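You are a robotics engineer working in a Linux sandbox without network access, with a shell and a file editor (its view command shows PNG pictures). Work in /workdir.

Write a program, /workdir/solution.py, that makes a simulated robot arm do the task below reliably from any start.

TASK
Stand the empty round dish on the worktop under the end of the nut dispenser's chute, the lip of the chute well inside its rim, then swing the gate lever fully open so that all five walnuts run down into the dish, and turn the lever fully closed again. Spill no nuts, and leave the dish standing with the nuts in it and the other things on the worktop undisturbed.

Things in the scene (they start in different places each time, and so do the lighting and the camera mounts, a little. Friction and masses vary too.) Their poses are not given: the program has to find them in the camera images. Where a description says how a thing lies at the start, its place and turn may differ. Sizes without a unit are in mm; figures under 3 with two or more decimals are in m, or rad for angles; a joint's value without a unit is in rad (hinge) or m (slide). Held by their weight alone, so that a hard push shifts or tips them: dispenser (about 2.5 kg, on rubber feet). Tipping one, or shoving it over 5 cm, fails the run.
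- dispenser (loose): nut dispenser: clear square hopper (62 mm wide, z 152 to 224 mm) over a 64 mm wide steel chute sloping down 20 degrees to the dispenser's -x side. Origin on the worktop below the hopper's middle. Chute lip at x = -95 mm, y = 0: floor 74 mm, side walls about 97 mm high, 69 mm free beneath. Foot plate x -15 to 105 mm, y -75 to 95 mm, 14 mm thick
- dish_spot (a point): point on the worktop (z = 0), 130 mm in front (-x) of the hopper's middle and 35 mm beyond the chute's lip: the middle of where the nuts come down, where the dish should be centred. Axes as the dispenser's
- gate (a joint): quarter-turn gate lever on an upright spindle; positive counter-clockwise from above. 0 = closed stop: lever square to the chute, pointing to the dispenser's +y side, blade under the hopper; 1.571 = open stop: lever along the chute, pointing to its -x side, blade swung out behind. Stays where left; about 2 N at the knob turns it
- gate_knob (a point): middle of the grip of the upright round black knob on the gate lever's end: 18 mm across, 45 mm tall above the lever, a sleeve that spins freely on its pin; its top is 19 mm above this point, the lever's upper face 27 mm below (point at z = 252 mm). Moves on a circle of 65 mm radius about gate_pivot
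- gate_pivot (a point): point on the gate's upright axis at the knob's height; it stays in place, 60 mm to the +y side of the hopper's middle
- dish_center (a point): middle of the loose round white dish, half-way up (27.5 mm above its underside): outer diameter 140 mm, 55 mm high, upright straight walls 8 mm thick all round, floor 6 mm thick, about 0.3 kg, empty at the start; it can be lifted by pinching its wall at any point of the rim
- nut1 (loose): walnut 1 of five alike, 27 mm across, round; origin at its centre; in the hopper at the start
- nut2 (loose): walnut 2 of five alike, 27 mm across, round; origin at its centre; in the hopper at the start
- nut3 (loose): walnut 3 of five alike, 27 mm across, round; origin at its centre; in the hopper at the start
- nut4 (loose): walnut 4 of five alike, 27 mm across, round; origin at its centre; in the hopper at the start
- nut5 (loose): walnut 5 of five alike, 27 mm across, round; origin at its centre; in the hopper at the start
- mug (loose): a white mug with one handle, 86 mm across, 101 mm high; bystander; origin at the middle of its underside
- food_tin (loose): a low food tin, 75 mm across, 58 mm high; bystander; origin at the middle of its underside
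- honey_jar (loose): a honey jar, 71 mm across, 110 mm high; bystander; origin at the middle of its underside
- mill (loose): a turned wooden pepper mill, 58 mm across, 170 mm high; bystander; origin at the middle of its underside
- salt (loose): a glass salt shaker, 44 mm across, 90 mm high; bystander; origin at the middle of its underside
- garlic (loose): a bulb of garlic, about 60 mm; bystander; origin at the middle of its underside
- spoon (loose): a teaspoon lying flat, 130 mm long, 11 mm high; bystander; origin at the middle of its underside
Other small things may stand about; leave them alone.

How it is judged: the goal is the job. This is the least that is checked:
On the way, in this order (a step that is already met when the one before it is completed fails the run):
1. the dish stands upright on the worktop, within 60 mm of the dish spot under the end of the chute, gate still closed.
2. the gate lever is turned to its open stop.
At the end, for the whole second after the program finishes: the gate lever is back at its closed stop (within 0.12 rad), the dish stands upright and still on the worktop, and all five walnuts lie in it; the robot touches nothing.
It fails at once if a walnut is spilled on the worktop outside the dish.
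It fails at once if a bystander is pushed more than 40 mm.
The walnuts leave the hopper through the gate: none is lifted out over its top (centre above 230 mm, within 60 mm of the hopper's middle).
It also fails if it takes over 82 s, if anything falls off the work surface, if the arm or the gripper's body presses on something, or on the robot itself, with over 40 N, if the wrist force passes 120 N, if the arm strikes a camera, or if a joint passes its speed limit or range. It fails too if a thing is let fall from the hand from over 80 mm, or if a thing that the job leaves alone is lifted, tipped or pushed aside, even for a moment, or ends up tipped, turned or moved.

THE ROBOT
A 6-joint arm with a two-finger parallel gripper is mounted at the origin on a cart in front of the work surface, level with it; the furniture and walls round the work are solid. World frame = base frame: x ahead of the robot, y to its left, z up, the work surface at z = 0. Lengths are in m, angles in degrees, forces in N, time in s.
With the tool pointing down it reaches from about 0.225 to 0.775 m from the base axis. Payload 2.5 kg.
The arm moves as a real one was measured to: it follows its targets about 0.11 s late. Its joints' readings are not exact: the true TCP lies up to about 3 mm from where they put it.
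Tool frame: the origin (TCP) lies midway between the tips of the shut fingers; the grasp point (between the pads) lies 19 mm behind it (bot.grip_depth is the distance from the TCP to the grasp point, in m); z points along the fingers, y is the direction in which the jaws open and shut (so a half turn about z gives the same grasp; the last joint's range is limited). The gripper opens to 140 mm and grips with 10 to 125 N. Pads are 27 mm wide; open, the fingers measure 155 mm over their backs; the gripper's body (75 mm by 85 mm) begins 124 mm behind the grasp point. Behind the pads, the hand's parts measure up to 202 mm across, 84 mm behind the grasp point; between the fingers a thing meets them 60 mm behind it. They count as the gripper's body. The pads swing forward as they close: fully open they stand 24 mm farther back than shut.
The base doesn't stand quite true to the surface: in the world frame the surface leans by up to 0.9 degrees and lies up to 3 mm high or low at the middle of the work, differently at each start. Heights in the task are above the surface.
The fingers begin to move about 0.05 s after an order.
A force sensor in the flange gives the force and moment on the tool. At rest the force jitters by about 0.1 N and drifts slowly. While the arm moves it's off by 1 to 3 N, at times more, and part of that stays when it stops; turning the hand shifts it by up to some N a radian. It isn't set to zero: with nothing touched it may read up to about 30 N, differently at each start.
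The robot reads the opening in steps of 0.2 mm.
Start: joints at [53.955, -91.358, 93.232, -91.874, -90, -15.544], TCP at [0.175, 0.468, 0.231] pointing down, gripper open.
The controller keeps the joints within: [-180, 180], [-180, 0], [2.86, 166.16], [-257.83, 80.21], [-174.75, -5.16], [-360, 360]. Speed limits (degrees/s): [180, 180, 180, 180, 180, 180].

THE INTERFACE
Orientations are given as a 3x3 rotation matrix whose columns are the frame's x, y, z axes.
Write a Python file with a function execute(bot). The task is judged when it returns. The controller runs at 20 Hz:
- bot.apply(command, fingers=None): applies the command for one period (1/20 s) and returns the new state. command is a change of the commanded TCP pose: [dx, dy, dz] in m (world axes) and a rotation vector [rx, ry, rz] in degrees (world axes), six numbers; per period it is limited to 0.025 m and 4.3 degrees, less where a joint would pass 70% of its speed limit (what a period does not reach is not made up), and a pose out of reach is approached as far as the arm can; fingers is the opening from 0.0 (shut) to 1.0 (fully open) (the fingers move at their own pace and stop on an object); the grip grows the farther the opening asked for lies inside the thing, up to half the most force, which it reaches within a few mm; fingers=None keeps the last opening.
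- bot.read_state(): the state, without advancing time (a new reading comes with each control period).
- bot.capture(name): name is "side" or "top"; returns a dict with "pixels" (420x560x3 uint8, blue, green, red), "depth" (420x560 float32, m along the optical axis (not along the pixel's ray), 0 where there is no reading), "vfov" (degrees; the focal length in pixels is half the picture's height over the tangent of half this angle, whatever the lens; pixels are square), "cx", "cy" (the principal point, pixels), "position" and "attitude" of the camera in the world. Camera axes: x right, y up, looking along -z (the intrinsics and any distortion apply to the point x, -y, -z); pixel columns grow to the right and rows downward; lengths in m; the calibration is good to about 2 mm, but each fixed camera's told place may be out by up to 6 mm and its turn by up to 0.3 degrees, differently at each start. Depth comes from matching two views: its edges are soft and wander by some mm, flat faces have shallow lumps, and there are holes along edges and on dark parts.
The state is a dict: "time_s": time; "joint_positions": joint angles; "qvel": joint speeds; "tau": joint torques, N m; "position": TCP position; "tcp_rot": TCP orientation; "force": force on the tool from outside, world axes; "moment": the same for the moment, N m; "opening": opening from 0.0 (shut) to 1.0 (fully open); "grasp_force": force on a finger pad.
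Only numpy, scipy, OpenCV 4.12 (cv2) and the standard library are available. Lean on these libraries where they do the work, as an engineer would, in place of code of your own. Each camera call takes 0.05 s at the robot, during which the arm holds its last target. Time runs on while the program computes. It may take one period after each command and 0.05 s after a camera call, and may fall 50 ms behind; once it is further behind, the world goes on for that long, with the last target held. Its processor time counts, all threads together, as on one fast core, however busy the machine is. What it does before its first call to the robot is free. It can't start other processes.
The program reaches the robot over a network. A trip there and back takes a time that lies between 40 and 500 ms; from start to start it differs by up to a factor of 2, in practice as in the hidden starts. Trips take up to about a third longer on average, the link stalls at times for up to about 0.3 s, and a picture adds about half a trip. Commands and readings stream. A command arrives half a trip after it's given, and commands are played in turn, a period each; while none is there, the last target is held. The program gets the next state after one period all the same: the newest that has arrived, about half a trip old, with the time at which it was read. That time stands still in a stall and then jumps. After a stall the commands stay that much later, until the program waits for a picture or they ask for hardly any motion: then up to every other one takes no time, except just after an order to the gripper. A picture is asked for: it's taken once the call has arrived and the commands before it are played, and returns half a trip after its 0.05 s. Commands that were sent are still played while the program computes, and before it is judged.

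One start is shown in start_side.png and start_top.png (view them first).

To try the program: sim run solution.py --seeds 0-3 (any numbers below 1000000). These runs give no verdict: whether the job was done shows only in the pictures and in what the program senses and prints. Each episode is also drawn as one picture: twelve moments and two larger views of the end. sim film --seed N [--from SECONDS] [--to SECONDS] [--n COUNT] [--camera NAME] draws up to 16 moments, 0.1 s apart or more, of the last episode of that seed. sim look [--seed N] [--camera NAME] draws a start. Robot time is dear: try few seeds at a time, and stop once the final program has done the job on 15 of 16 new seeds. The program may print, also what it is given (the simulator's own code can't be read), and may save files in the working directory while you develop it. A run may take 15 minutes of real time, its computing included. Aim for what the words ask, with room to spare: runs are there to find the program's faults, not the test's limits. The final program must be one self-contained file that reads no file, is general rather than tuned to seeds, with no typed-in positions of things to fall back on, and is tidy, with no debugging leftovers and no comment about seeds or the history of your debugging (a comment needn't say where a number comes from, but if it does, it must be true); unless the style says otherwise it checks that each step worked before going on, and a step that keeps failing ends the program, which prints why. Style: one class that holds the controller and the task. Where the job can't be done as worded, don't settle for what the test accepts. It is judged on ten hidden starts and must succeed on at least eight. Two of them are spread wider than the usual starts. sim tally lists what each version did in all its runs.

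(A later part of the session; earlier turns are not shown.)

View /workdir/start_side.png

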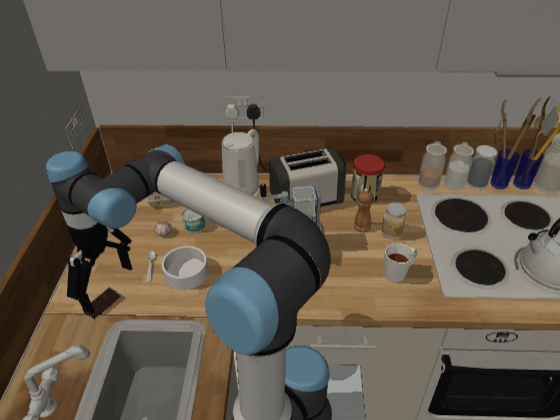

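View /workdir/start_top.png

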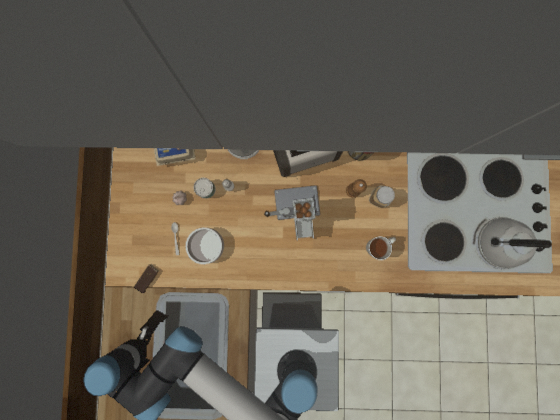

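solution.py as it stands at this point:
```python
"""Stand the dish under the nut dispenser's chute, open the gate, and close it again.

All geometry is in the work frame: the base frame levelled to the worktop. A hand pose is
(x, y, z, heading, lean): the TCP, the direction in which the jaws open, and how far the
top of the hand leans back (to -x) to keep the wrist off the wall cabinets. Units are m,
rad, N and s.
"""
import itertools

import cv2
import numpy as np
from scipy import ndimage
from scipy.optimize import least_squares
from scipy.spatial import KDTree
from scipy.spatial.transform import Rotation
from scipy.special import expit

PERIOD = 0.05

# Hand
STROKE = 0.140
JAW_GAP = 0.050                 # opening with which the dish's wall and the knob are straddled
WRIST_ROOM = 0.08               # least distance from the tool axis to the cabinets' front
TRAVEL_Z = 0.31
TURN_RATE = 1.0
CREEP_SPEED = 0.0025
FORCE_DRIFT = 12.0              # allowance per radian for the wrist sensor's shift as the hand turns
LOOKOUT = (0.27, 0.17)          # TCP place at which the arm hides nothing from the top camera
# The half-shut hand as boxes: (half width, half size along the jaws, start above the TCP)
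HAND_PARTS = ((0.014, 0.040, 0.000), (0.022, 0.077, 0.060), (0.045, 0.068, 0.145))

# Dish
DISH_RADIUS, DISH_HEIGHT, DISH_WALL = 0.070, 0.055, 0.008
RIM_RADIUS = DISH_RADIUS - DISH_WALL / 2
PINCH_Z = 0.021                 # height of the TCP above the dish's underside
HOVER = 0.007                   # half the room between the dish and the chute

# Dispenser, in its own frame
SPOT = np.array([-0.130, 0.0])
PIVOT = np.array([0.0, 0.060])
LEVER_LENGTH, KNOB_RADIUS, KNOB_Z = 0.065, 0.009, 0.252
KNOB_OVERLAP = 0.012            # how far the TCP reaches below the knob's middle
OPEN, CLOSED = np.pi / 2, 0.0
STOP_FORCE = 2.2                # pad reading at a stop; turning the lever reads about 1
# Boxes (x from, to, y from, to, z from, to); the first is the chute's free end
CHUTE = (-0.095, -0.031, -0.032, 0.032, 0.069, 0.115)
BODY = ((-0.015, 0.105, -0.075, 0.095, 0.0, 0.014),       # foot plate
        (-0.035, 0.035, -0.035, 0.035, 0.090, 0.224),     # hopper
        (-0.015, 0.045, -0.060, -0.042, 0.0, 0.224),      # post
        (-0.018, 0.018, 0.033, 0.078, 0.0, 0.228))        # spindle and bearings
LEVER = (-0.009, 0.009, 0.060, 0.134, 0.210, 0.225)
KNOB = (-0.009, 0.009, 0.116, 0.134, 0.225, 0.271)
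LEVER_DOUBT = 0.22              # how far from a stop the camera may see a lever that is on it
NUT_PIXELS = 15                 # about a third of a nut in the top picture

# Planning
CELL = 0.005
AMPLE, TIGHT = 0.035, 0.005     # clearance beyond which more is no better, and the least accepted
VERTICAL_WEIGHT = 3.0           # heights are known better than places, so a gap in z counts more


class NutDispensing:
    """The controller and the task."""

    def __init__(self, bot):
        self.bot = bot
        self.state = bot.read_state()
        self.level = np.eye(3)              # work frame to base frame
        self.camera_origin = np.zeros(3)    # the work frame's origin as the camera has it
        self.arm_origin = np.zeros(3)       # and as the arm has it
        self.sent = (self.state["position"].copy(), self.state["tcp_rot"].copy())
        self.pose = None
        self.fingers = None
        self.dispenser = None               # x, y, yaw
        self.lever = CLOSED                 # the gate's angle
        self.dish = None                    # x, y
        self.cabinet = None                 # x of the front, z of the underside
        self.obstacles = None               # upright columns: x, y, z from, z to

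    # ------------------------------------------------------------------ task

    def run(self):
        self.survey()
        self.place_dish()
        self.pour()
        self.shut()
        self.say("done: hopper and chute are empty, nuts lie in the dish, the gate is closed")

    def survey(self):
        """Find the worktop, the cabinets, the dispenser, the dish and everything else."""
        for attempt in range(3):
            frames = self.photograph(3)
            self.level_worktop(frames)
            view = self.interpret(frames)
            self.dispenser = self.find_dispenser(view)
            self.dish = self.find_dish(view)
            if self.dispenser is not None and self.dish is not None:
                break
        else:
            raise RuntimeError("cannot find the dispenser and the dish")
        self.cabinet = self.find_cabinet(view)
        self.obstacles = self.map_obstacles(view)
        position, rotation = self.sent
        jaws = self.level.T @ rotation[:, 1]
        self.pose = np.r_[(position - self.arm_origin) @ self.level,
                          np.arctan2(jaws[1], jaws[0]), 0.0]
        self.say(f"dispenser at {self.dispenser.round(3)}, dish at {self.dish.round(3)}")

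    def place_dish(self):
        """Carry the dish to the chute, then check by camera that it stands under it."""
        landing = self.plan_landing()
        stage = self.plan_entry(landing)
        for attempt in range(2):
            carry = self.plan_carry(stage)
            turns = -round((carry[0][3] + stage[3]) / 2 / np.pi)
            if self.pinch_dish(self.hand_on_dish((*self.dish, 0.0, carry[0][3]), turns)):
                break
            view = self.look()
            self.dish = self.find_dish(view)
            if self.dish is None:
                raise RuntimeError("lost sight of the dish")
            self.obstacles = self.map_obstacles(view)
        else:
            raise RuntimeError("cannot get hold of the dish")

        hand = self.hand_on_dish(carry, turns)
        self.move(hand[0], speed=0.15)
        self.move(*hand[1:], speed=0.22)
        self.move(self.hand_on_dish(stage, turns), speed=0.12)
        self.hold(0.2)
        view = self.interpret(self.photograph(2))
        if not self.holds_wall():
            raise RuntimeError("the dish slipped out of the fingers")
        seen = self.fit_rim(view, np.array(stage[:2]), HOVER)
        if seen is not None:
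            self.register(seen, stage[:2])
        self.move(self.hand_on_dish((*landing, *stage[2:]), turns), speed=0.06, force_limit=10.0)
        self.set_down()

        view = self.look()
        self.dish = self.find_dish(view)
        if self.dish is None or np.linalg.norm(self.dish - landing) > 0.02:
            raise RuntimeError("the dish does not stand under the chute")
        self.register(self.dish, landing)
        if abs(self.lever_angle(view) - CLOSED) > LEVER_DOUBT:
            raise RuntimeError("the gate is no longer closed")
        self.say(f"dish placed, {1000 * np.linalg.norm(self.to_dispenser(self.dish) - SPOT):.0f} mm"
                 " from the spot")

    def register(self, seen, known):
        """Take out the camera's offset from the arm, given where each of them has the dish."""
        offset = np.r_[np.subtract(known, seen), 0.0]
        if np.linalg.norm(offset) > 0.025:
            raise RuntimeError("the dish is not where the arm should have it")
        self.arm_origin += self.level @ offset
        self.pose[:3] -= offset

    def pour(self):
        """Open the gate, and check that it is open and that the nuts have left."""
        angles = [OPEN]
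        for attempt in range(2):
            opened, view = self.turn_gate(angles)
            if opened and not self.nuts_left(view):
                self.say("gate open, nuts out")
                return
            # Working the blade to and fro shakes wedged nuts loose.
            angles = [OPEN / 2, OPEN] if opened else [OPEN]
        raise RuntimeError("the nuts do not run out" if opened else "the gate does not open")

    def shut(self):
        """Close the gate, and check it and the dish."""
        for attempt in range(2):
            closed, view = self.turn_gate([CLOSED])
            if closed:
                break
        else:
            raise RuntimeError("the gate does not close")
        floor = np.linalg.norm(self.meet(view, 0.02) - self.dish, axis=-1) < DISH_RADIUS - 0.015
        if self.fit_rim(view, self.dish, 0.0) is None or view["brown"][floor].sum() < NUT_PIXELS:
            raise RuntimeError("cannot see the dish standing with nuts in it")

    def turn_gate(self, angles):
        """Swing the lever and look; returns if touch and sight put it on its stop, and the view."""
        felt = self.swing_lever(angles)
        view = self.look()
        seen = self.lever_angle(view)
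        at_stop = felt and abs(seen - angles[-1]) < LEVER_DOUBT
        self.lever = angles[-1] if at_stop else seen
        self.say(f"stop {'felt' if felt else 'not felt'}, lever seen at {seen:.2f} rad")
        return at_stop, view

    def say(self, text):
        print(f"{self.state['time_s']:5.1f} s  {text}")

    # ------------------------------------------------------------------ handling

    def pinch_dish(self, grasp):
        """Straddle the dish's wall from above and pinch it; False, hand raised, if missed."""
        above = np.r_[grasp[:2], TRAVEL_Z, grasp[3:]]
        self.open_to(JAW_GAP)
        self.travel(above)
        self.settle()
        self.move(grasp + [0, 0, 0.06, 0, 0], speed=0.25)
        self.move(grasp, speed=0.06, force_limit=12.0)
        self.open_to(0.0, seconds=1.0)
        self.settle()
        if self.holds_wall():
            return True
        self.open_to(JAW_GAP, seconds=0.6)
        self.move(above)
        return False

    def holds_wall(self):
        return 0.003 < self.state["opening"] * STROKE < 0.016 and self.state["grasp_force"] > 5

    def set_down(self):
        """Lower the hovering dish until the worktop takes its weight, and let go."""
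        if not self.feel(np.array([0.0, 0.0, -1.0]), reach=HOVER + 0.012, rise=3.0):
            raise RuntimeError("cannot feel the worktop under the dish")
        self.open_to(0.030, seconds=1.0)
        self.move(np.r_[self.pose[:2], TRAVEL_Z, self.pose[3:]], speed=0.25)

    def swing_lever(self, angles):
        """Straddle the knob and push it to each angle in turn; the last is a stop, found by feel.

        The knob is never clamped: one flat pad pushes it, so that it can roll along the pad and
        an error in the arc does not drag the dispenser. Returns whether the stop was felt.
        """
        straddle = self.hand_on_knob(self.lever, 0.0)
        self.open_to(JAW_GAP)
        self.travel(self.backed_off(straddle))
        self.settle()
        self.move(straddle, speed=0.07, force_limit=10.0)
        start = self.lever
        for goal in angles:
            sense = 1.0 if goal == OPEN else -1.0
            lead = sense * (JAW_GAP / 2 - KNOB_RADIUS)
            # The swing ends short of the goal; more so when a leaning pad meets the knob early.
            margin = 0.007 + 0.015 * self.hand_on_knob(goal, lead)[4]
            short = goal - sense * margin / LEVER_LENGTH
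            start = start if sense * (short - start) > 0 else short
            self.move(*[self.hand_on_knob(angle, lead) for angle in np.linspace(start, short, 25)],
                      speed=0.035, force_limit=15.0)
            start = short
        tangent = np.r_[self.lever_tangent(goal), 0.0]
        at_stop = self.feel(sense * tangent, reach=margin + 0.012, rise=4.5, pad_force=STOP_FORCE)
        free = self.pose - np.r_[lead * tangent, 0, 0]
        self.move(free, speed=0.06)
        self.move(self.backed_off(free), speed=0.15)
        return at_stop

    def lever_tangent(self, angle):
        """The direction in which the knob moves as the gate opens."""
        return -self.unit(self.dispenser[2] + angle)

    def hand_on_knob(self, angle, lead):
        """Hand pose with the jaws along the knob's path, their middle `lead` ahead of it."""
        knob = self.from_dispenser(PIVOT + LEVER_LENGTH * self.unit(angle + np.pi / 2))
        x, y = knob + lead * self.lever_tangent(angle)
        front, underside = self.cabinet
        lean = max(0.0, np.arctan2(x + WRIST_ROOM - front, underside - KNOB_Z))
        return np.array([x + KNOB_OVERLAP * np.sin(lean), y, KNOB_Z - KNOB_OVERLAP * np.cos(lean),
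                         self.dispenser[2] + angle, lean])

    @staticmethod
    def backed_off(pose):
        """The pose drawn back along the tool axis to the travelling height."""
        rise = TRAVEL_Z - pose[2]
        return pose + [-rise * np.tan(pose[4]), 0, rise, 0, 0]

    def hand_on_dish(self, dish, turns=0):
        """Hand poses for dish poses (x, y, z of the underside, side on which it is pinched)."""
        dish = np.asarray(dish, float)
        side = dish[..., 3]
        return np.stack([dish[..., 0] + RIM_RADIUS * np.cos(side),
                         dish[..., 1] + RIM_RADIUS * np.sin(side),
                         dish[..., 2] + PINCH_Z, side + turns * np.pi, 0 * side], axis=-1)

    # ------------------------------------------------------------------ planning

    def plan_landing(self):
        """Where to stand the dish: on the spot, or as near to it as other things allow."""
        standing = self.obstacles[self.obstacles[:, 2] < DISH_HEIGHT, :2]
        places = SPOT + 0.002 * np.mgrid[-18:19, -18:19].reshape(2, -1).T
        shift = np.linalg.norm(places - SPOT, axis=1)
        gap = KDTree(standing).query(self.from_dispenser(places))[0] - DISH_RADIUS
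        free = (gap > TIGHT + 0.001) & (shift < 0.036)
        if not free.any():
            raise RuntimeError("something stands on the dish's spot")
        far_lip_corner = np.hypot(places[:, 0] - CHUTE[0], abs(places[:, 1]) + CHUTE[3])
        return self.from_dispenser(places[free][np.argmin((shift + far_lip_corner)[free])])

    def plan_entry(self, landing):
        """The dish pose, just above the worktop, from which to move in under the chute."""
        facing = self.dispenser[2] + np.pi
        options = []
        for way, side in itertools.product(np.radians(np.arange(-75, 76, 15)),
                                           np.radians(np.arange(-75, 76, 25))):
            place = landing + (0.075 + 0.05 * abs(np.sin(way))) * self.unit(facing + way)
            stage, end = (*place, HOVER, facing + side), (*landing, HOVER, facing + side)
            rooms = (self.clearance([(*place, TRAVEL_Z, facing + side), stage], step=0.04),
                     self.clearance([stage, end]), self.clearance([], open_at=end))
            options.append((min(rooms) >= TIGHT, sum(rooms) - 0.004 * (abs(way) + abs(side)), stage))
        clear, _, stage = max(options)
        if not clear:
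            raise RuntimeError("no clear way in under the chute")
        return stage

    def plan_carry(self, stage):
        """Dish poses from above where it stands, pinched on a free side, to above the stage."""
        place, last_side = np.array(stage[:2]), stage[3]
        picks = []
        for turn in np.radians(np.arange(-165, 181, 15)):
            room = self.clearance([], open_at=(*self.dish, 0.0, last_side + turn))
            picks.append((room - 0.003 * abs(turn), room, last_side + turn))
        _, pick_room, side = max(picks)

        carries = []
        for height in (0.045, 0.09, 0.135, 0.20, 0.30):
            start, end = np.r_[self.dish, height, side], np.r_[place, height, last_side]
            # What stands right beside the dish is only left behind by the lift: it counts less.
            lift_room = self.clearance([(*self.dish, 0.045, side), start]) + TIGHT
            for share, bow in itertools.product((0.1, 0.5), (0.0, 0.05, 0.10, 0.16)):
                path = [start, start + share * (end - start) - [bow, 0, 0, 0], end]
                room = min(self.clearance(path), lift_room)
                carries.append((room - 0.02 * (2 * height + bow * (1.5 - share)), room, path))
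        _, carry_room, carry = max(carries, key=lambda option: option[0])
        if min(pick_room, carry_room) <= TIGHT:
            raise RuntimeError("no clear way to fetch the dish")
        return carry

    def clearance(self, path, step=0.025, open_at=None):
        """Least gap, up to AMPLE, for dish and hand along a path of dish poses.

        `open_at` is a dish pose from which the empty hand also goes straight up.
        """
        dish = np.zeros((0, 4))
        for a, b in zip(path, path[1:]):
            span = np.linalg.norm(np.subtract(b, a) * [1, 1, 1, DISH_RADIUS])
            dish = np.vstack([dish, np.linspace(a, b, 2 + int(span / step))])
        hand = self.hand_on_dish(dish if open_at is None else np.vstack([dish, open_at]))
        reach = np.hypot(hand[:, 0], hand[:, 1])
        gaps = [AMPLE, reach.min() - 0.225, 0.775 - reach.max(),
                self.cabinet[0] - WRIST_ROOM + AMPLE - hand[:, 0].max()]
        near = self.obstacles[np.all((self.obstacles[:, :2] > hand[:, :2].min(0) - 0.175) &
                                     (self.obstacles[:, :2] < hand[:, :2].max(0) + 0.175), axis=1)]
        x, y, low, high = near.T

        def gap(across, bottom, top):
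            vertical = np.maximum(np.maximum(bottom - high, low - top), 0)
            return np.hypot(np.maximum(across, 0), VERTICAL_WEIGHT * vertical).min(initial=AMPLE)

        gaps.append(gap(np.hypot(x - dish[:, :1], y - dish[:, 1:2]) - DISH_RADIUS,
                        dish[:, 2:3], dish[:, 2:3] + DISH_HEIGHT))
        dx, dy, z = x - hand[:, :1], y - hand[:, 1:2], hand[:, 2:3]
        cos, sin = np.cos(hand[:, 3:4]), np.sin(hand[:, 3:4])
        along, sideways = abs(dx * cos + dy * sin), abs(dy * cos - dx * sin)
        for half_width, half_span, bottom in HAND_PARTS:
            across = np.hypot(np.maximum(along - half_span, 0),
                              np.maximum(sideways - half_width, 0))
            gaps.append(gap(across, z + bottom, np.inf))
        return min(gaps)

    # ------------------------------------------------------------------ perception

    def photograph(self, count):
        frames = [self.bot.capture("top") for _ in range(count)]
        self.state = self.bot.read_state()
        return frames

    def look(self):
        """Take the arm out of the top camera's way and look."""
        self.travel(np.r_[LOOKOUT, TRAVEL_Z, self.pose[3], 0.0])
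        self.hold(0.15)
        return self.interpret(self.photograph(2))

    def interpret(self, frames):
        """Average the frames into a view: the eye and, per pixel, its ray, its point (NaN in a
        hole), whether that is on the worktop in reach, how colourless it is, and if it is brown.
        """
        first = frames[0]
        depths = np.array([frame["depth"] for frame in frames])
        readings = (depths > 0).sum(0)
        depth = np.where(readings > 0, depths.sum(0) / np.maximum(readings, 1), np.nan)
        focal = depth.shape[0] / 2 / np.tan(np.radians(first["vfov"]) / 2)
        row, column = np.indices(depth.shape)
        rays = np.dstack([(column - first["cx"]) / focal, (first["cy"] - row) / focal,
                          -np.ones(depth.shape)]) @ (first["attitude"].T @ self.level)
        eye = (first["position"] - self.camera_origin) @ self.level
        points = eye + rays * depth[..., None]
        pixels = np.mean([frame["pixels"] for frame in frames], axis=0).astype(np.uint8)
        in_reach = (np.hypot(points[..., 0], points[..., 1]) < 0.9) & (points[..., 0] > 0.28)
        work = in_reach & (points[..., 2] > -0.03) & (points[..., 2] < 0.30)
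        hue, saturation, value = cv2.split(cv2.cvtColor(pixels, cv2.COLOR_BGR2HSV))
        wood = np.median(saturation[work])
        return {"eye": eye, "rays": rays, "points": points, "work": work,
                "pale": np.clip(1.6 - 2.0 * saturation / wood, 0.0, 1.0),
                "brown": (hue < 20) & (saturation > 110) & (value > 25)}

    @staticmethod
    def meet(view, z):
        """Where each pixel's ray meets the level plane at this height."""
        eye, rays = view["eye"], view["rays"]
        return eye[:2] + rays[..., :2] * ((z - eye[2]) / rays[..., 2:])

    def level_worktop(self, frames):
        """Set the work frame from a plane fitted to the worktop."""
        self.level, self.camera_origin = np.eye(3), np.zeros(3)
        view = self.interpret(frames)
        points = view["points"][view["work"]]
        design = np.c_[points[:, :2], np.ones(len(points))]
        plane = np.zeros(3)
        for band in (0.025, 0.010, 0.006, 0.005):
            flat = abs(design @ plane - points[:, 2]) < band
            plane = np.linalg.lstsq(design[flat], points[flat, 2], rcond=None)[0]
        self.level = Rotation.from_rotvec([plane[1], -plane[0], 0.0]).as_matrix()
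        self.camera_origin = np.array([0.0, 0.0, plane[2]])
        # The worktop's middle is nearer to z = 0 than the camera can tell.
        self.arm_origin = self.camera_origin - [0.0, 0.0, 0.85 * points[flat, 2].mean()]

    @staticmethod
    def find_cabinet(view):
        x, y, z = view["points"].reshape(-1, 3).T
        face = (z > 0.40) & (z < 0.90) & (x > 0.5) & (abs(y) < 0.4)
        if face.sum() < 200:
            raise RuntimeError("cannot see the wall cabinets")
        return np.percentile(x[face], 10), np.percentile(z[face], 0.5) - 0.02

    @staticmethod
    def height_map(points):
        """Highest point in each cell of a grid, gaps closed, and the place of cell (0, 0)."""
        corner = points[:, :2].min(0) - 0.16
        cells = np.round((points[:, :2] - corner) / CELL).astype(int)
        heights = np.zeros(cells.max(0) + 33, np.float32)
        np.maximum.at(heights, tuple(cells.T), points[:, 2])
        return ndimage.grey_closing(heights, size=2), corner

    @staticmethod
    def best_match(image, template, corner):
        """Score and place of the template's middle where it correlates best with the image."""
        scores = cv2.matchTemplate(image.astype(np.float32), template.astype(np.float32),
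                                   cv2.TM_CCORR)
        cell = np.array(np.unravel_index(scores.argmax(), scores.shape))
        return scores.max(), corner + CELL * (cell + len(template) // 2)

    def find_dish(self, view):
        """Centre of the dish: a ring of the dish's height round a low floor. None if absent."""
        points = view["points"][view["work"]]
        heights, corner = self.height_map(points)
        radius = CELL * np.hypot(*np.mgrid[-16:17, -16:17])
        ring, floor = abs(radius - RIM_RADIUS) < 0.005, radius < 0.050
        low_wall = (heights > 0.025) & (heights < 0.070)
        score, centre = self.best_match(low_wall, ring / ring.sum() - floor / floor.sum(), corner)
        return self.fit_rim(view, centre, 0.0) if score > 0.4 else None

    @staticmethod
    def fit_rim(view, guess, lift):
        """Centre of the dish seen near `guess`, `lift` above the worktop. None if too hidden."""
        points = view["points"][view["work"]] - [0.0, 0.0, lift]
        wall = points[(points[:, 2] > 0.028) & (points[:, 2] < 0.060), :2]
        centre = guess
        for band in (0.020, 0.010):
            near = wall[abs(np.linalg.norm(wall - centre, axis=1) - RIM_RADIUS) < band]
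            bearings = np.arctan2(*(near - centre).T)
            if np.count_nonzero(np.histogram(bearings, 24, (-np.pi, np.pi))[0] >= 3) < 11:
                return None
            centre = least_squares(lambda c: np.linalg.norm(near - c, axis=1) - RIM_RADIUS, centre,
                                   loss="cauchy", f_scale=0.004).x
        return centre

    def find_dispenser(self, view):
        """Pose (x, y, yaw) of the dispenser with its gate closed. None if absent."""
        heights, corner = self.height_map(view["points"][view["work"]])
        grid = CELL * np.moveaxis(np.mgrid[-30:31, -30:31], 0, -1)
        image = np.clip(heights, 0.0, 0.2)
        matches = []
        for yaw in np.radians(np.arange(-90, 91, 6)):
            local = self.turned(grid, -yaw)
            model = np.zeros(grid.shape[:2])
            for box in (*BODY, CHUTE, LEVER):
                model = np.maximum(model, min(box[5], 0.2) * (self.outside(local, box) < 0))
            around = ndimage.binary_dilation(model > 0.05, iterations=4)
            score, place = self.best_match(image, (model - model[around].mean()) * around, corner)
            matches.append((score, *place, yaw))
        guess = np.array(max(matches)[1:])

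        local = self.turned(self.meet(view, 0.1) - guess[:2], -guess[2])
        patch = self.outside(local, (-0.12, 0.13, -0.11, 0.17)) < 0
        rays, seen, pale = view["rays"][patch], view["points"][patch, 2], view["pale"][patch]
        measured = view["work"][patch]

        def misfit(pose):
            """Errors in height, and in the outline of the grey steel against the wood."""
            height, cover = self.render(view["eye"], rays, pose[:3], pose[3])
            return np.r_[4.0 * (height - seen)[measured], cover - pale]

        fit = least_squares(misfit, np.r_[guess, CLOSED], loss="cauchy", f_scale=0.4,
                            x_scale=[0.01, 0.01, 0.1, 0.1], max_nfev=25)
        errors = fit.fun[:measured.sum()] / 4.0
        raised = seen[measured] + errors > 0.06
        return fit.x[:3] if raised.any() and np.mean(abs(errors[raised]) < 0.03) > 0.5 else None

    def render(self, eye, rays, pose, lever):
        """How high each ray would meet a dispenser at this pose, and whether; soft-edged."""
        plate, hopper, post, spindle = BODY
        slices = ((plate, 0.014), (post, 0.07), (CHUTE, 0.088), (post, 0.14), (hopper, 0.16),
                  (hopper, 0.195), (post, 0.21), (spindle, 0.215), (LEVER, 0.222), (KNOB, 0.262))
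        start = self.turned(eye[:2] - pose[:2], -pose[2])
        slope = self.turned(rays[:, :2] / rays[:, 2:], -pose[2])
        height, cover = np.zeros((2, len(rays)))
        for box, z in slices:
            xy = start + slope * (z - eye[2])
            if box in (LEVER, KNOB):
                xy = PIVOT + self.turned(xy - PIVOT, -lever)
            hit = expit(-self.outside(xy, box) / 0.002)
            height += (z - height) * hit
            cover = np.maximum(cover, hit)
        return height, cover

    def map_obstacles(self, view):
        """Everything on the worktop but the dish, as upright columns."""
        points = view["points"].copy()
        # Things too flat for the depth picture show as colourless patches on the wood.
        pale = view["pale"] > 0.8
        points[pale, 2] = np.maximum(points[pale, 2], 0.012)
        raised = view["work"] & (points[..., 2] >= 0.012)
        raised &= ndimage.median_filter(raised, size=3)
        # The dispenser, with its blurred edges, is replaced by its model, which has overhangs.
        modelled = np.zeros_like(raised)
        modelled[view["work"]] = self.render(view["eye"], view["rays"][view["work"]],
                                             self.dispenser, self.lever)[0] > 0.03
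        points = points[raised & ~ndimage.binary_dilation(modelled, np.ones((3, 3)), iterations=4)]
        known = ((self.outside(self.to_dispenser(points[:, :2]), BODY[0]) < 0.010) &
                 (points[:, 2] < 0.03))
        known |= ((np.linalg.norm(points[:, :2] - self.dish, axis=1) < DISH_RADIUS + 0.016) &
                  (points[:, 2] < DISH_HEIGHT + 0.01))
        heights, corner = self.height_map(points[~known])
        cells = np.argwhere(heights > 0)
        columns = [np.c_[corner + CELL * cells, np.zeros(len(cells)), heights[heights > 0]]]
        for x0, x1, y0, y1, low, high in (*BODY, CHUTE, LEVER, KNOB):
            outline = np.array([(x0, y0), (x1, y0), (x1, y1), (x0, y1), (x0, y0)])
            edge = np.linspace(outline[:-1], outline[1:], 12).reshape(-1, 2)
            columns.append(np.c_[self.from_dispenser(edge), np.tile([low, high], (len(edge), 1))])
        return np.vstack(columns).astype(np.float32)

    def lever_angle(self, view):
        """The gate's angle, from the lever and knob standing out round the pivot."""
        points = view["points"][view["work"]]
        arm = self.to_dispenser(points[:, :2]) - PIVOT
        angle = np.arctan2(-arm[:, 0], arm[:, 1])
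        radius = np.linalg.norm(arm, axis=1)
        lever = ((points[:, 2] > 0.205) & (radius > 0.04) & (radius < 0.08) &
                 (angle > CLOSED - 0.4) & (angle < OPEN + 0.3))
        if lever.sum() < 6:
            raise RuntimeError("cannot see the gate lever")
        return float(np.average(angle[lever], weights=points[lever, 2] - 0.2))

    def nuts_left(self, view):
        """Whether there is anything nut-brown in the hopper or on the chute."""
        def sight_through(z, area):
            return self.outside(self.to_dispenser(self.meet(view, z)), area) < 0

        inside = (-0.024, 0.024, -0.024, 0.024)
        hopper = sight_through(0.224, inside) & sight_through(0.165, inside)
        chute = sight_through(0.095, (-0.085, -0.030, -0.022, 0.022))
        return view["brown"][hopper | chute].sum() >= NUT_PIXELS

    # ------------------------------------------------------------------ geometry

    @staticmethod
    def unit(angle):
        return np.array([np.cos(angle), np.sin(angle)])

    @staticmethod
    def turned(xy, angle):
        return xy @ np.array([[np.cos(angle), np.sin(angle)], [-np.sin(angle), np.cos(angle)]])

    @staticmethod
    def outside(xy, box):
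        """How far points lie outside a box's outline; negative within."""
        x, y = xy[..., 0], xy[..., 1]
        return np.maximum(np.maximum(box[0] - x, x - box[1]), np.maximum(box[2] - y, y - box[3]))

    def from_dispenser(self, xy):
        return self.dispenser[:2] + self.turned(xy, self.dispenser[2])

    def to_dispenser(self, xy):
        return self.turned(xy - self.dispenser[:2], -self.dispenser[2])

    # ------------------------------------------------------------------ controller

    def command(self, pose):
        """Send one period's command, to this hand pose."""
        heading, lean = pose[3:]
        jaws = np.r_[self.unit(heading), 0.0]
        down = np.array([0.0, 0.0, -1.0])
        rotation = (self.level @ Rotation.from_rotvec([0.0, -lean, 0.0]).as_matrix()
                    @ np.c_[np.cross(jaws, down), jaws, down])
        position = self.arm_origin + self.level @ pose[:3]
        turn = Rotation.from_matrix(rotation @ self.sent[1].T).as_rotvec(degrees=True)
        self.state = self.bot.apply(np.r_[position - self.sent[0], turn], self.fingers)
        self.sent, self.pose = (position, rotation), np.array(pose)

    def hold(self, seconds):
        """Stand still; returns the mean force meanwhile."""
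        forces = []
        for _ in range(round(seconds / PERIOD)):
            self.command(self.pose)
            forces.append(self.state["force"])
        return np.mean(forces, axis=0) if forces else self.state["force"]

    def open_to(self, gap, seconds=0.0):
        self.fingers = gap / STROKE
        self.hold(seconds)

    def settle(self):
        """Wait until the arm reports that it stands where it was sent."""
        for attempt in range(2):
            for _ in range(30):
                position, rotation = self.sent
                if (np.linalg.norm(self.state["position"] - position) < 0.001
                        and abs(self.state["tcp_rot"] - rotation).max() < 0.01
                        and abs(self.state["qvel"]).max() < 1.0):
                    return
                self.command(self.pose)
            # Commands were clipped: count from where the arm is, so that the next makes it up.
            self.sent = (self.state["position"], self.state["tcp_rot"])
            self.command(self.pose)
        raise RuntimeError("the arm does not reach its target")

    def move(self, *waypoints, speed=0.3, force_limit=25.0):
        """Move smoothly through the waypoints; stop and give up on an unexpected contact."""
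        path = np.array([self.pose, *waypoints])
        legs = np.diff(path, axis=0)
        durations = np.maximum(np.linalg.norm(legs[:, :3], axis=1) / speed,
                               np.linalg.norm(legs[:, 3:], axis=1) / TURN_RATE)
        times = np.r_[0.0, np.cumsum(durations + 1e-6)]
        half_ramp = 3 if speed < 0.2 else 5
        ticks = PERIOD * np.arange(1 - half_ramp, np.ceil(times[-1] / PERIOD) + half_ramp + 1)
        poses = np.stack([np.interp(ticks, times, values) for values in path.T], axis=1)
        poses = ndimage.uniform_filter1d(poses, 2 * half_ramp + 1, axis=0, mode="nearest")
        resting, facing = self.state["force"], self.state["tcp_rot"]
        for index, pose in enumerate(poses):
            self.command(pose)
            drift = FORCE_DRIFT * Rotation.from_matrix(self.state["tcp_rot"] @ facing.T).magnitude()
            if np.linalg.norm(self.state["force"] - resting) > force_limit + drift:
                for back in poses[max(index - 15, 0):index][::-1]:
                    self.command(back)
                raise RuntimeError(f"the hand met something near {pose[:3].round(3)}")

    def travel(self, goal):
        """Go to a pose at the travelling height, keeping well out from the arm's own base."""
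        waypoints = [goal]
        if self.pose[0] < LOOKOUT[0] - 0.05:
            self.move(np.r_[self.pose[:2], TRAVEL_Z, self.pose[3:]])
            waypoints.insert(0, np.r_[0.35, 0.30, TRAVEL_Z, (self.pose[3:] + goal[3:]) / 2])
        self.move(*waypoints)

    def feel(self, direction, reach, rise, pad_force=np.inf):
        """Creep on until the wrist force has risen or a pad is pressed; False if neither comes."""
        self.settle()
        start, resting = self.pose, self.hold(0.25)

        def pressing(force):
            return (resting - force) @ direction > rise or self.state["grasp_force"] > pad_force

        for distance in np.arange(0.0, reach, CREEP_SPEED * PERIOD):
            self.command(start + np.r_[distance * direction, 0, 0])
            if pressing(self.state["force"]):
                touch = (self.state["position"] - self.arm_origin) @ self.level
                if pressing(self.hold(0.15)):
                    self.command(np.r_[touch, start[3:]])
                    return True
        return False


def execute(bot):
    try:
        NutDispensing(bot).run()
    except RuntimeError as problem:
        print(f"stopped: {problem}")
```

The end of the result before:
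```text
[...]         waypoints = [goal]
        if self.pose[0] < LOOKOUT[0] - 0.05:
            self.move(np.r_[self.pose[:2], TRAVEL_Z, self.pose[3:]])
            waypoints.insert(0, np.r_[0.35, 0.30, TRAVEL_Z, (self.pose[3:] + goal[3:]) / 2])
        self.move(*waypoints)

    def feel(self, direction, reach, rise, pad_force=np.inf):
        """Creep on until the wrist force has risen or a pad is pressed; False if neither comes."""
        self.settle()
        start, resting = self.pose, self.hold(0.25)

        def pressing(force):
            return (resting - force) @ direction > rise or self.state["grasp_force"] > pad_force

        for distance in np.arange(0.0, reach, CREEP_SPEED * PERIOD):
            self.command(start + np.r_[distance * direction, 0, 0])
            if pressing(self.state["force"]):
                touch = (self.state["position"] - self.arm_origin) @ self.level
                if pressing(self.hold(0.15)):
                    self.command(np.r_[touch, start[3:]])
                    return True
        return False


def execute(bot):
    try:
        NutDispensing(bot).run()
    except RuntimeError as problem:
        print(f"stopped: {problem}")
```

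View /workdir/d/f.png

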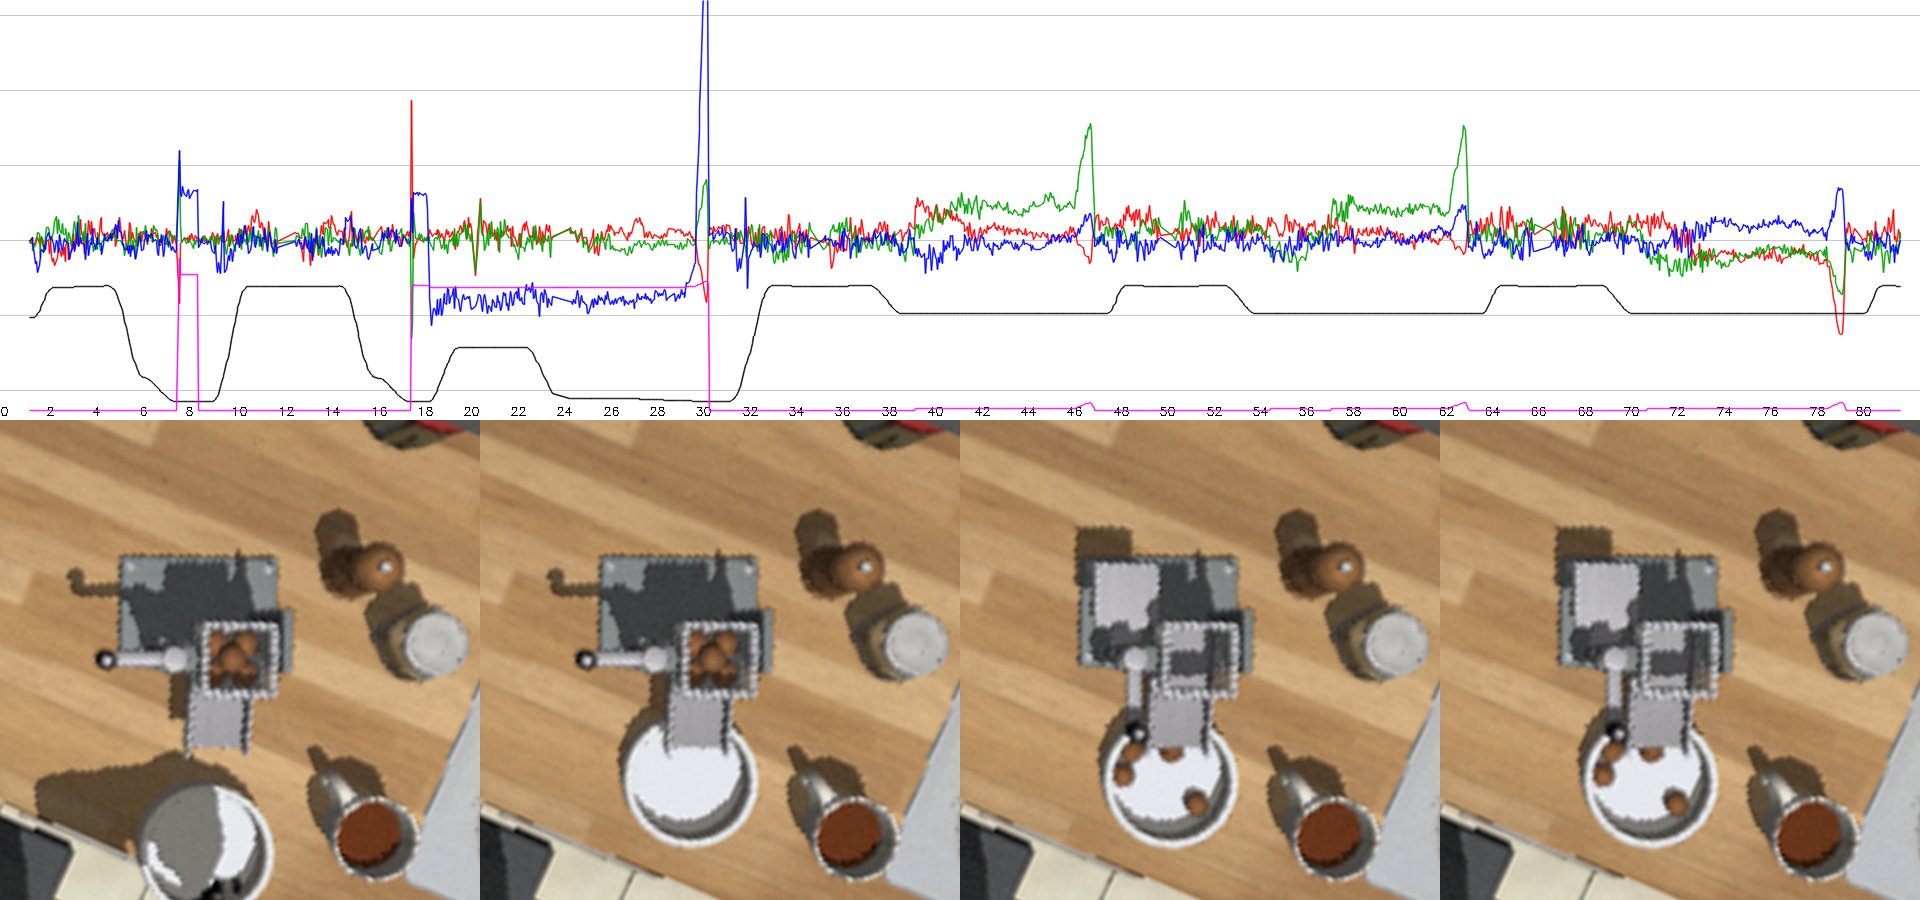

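```bash
cd /workdir; python3 - <<'E'
exec(open('ed.py').read())
rep("FORCE_DRIFT = 12.0              # allowance per radian for the wrist sensor's shift as the hand turns","FORCE_DRIFT = 12.0              # allowed shift of the wrist sensor per radian the hand turns")
rep("# Boxes (x from, to, y from, to, z from, to); the first is the chute's free end","# Its parts as boxes: (x from, to, y from, to, z from, to)")
save()
E
sim run solution.py --seeds 100-103; sim run solution.py --seeds 104-107
cat > mont.py <<'E'
import sys,glob,cv2,numpy as np
ims=[]
for s in sys.argv[1:]:
    f=sorted(glob.glob(f'pics/film_*_{s}.png'))[-1]; im=cv2.imread(f)
    a=cv2.resize(im[815:1005,150:440],None,fx=3.2,fy=3.2,interpolation=cv2.INTER_CUBIC); cv2.putText(a,s,(5,30),0,1,(0,255,255),2); ims.append(a)
cv2.imwrite('d/m.png',np.vstack([np.hstack(ims[k:k+2]) for k in range(0,len(ims),2)]))
E
python3 mont.py $(seq 100 107)
```

View /workdir/d/m.png

```text
seed 100: ran (54.43 s, 0.31 s of it while the program computed)
  peaks (forces smoothed over 0.04 s; joint_speed as a share of its limit): {'wrist_N': 11.54, 'joint_speed': 0.27}
  printed:
      0.6 s  dispenser at [ 0.595 -0.055 -0.161], dish at [ 0.487 -0.277]
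     22.4 s  dish placed, 2 mm from the spot
     37.6 s  stop felt, lever seen at 1.55 rad
     37.6 s  gate open, nuts out
     53.1 s  stop felt, lever seen at -0.04 rad
     53.1 s  done: hopper and chute are empty, nuts lie in the dish, the gate is closed
seed 101: ran (57.12 s, 0.36 s of it while the program computed)
  peaks (forces smoothed over 0.04 s; joint_speed as a share of its limit): {'wrist_N': 14.59, 'joint_speed': 0.3}
  printed:
      0.8 s  dispenser at [ 0.57  -0.029  0.104], dish at [0.589 0.343]
     23.6 s  dish placed, 4 mm from the spot
     40.0 s  stop felt, lever seen at 1.58 rad
     40.0 s  gate open, nuts out
     55.7 s  stop felt, lever seen at -0.01 rad
     55.7 s  done: hopper and chute are empty, nuts lie in the dish, the gate is closed
seed 102: ran (55.73 s, 0.35 s of it while the program computed)
  peaks (forces smoothed over 0.04 s; joint_speed as a share of its limit): {'wrist_N': 9.8, 'joint_speed': 0.32}
  printed:
      0.6 s  dispenser at [ 0.562 -0.004  0.214], dish at [ 0.437 -0.325]
     23.0 s  dish placed, 2 mm from the spot
     39.2 s  stop felt, lever seen at 1.59 rad
     39.2 s  gate open, nuts out
     54.4 s  stop felt, lever seen at -0.01 rad
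     54.4 s  done: hopper and chute are empty, nuts lie in the dish, the gate is closed
seed 103: ran (54.05 s, 0.33 s of it while the program computed)
  peaks (forces smoothed over 0.04 s; joint_speed as a share of its limit): {'wrist_N': 10.46, 'joint_speed': 0.26}
  printed:
      0.6 s  dispenser at [ 0.587 -0.074 -0.131], dish at [0.529 0.38 ]
     21.4 s  dish placed, 1 mm from the spot
     36.9 s  stop felt, lever seen at 1.55 rad
     36.9 s  gate open, nuts out
     52.7 s  stop felt, lever seen at -0.02 rad
     52.7 s  done: hopper and chute are empty, nuts lie in the dish, the gate is closed
seed 100 drawn, picture: /workdir/pics/film_19_100.png
seed 101 drawn, picture: /workdir/pics/film_19_101.png
seed 102 drawn, picture: /workdir/pics/film_19_102.png
seed 103 drawn, picture: /workdir/pics/film_19_103.png
4 run
seed 104: ran (54.93 s, 0.38 s of it while the program computed)
  peaks (forces smoothed over 0.04 s; joint_speed as a share of its limit): {'wrist_N': 17.44, 'joint_speed': 0.28}
  printed:
      0.6 s  dispenser at [ 0.553 -0.008  0.016], dish at [0.618 0.222]
     23.6 s  dish placed, 2 mm from the spot
     38.5 s  stop felt, lever seen at 1.63 rad
     38.5 s  gate open, nuts out
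     53.6 s  stop felt, lever seen at -0.02 rad
     53.6 s  done: hopper and chute are empty, nuts lie in the dish, the gate is closed
seed 105: ran (54.04 s, 0.3 s of it while the program computed)
  peaks (forces smoothed over 0.04 s; joint_speed as a share of its limit): {'wrist_N': 10.13, 'joint_speed': 0.23}
  printed:
      0.8 s  dispenser at [ 0.602 -0.018 -0.453], dish at [0.588 0.17 ]
     21.6 s  dish placed, 3 mm from the spot
     36.7 s  stop felt, lever seen at 1.56 rad
     36.7 s  gate open, nuts out
     52.7 s  stop felt, lever seen at -0.04 rad
     52.7 s  done: hopper and chute are empty, nuts lie in the dish, the gate is closed
seed 106: ran (54.28 s, 0.37 s of it while the program computed)
  peaks (forces smoothed over 0.04 s; joint_speed as a share of its limit): {'wrist_N': 13.34, 'joint_speed': 0.36}
  printed:
      0.6 s  dispenser at [ 0.539 -0.096  0.367], dish at [ 0.49  -0.303]
     23.1 s  dish placed, 0 mm from the spot
     37.8 s  stop felt, lever seen at 1.57 rad
     37.8 s  gate open, nuts out
     52.9 s  stop felt, lever seen at -0.00 rad
     52.9 s  done: hopper and chute are empty, nuts lie in the dish, the gate is closed
seed 107: ran (54.56 s, 0.38 s of it while the program computed)
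  peaks (forces smoothed over 0.04 s; joint_speed as a share of its limit): {'wrist_N': 17.97, 'joint_speed': 0.31}
  printed:
      0.7 s  dispenser at [0.567 0.072 0.173], dish at [ 0.588 -0.224]
     23.0 s  dish placed, 2 mm from the spot
     39.2 s  stop felt, lever seen at 1.56 rad
     39.2 s  gate open, nuts out
     53.2 s  stop felt, lever seen at -0.01 rad
     53.2 s  done: hopper and chute are empty, nuts lie in the dish, the gate is closed
seed 104 drawn, picture: /workdir/pics/film_23_104.png
seed 105 drawn, picture: /workdir/pics/film_23_105.png
seed 106 drawn, picture: /workdir/pics/film_23_106.png
seed 107 drawn, picture: /workdir/pics/film_23_107.png
4 run
```

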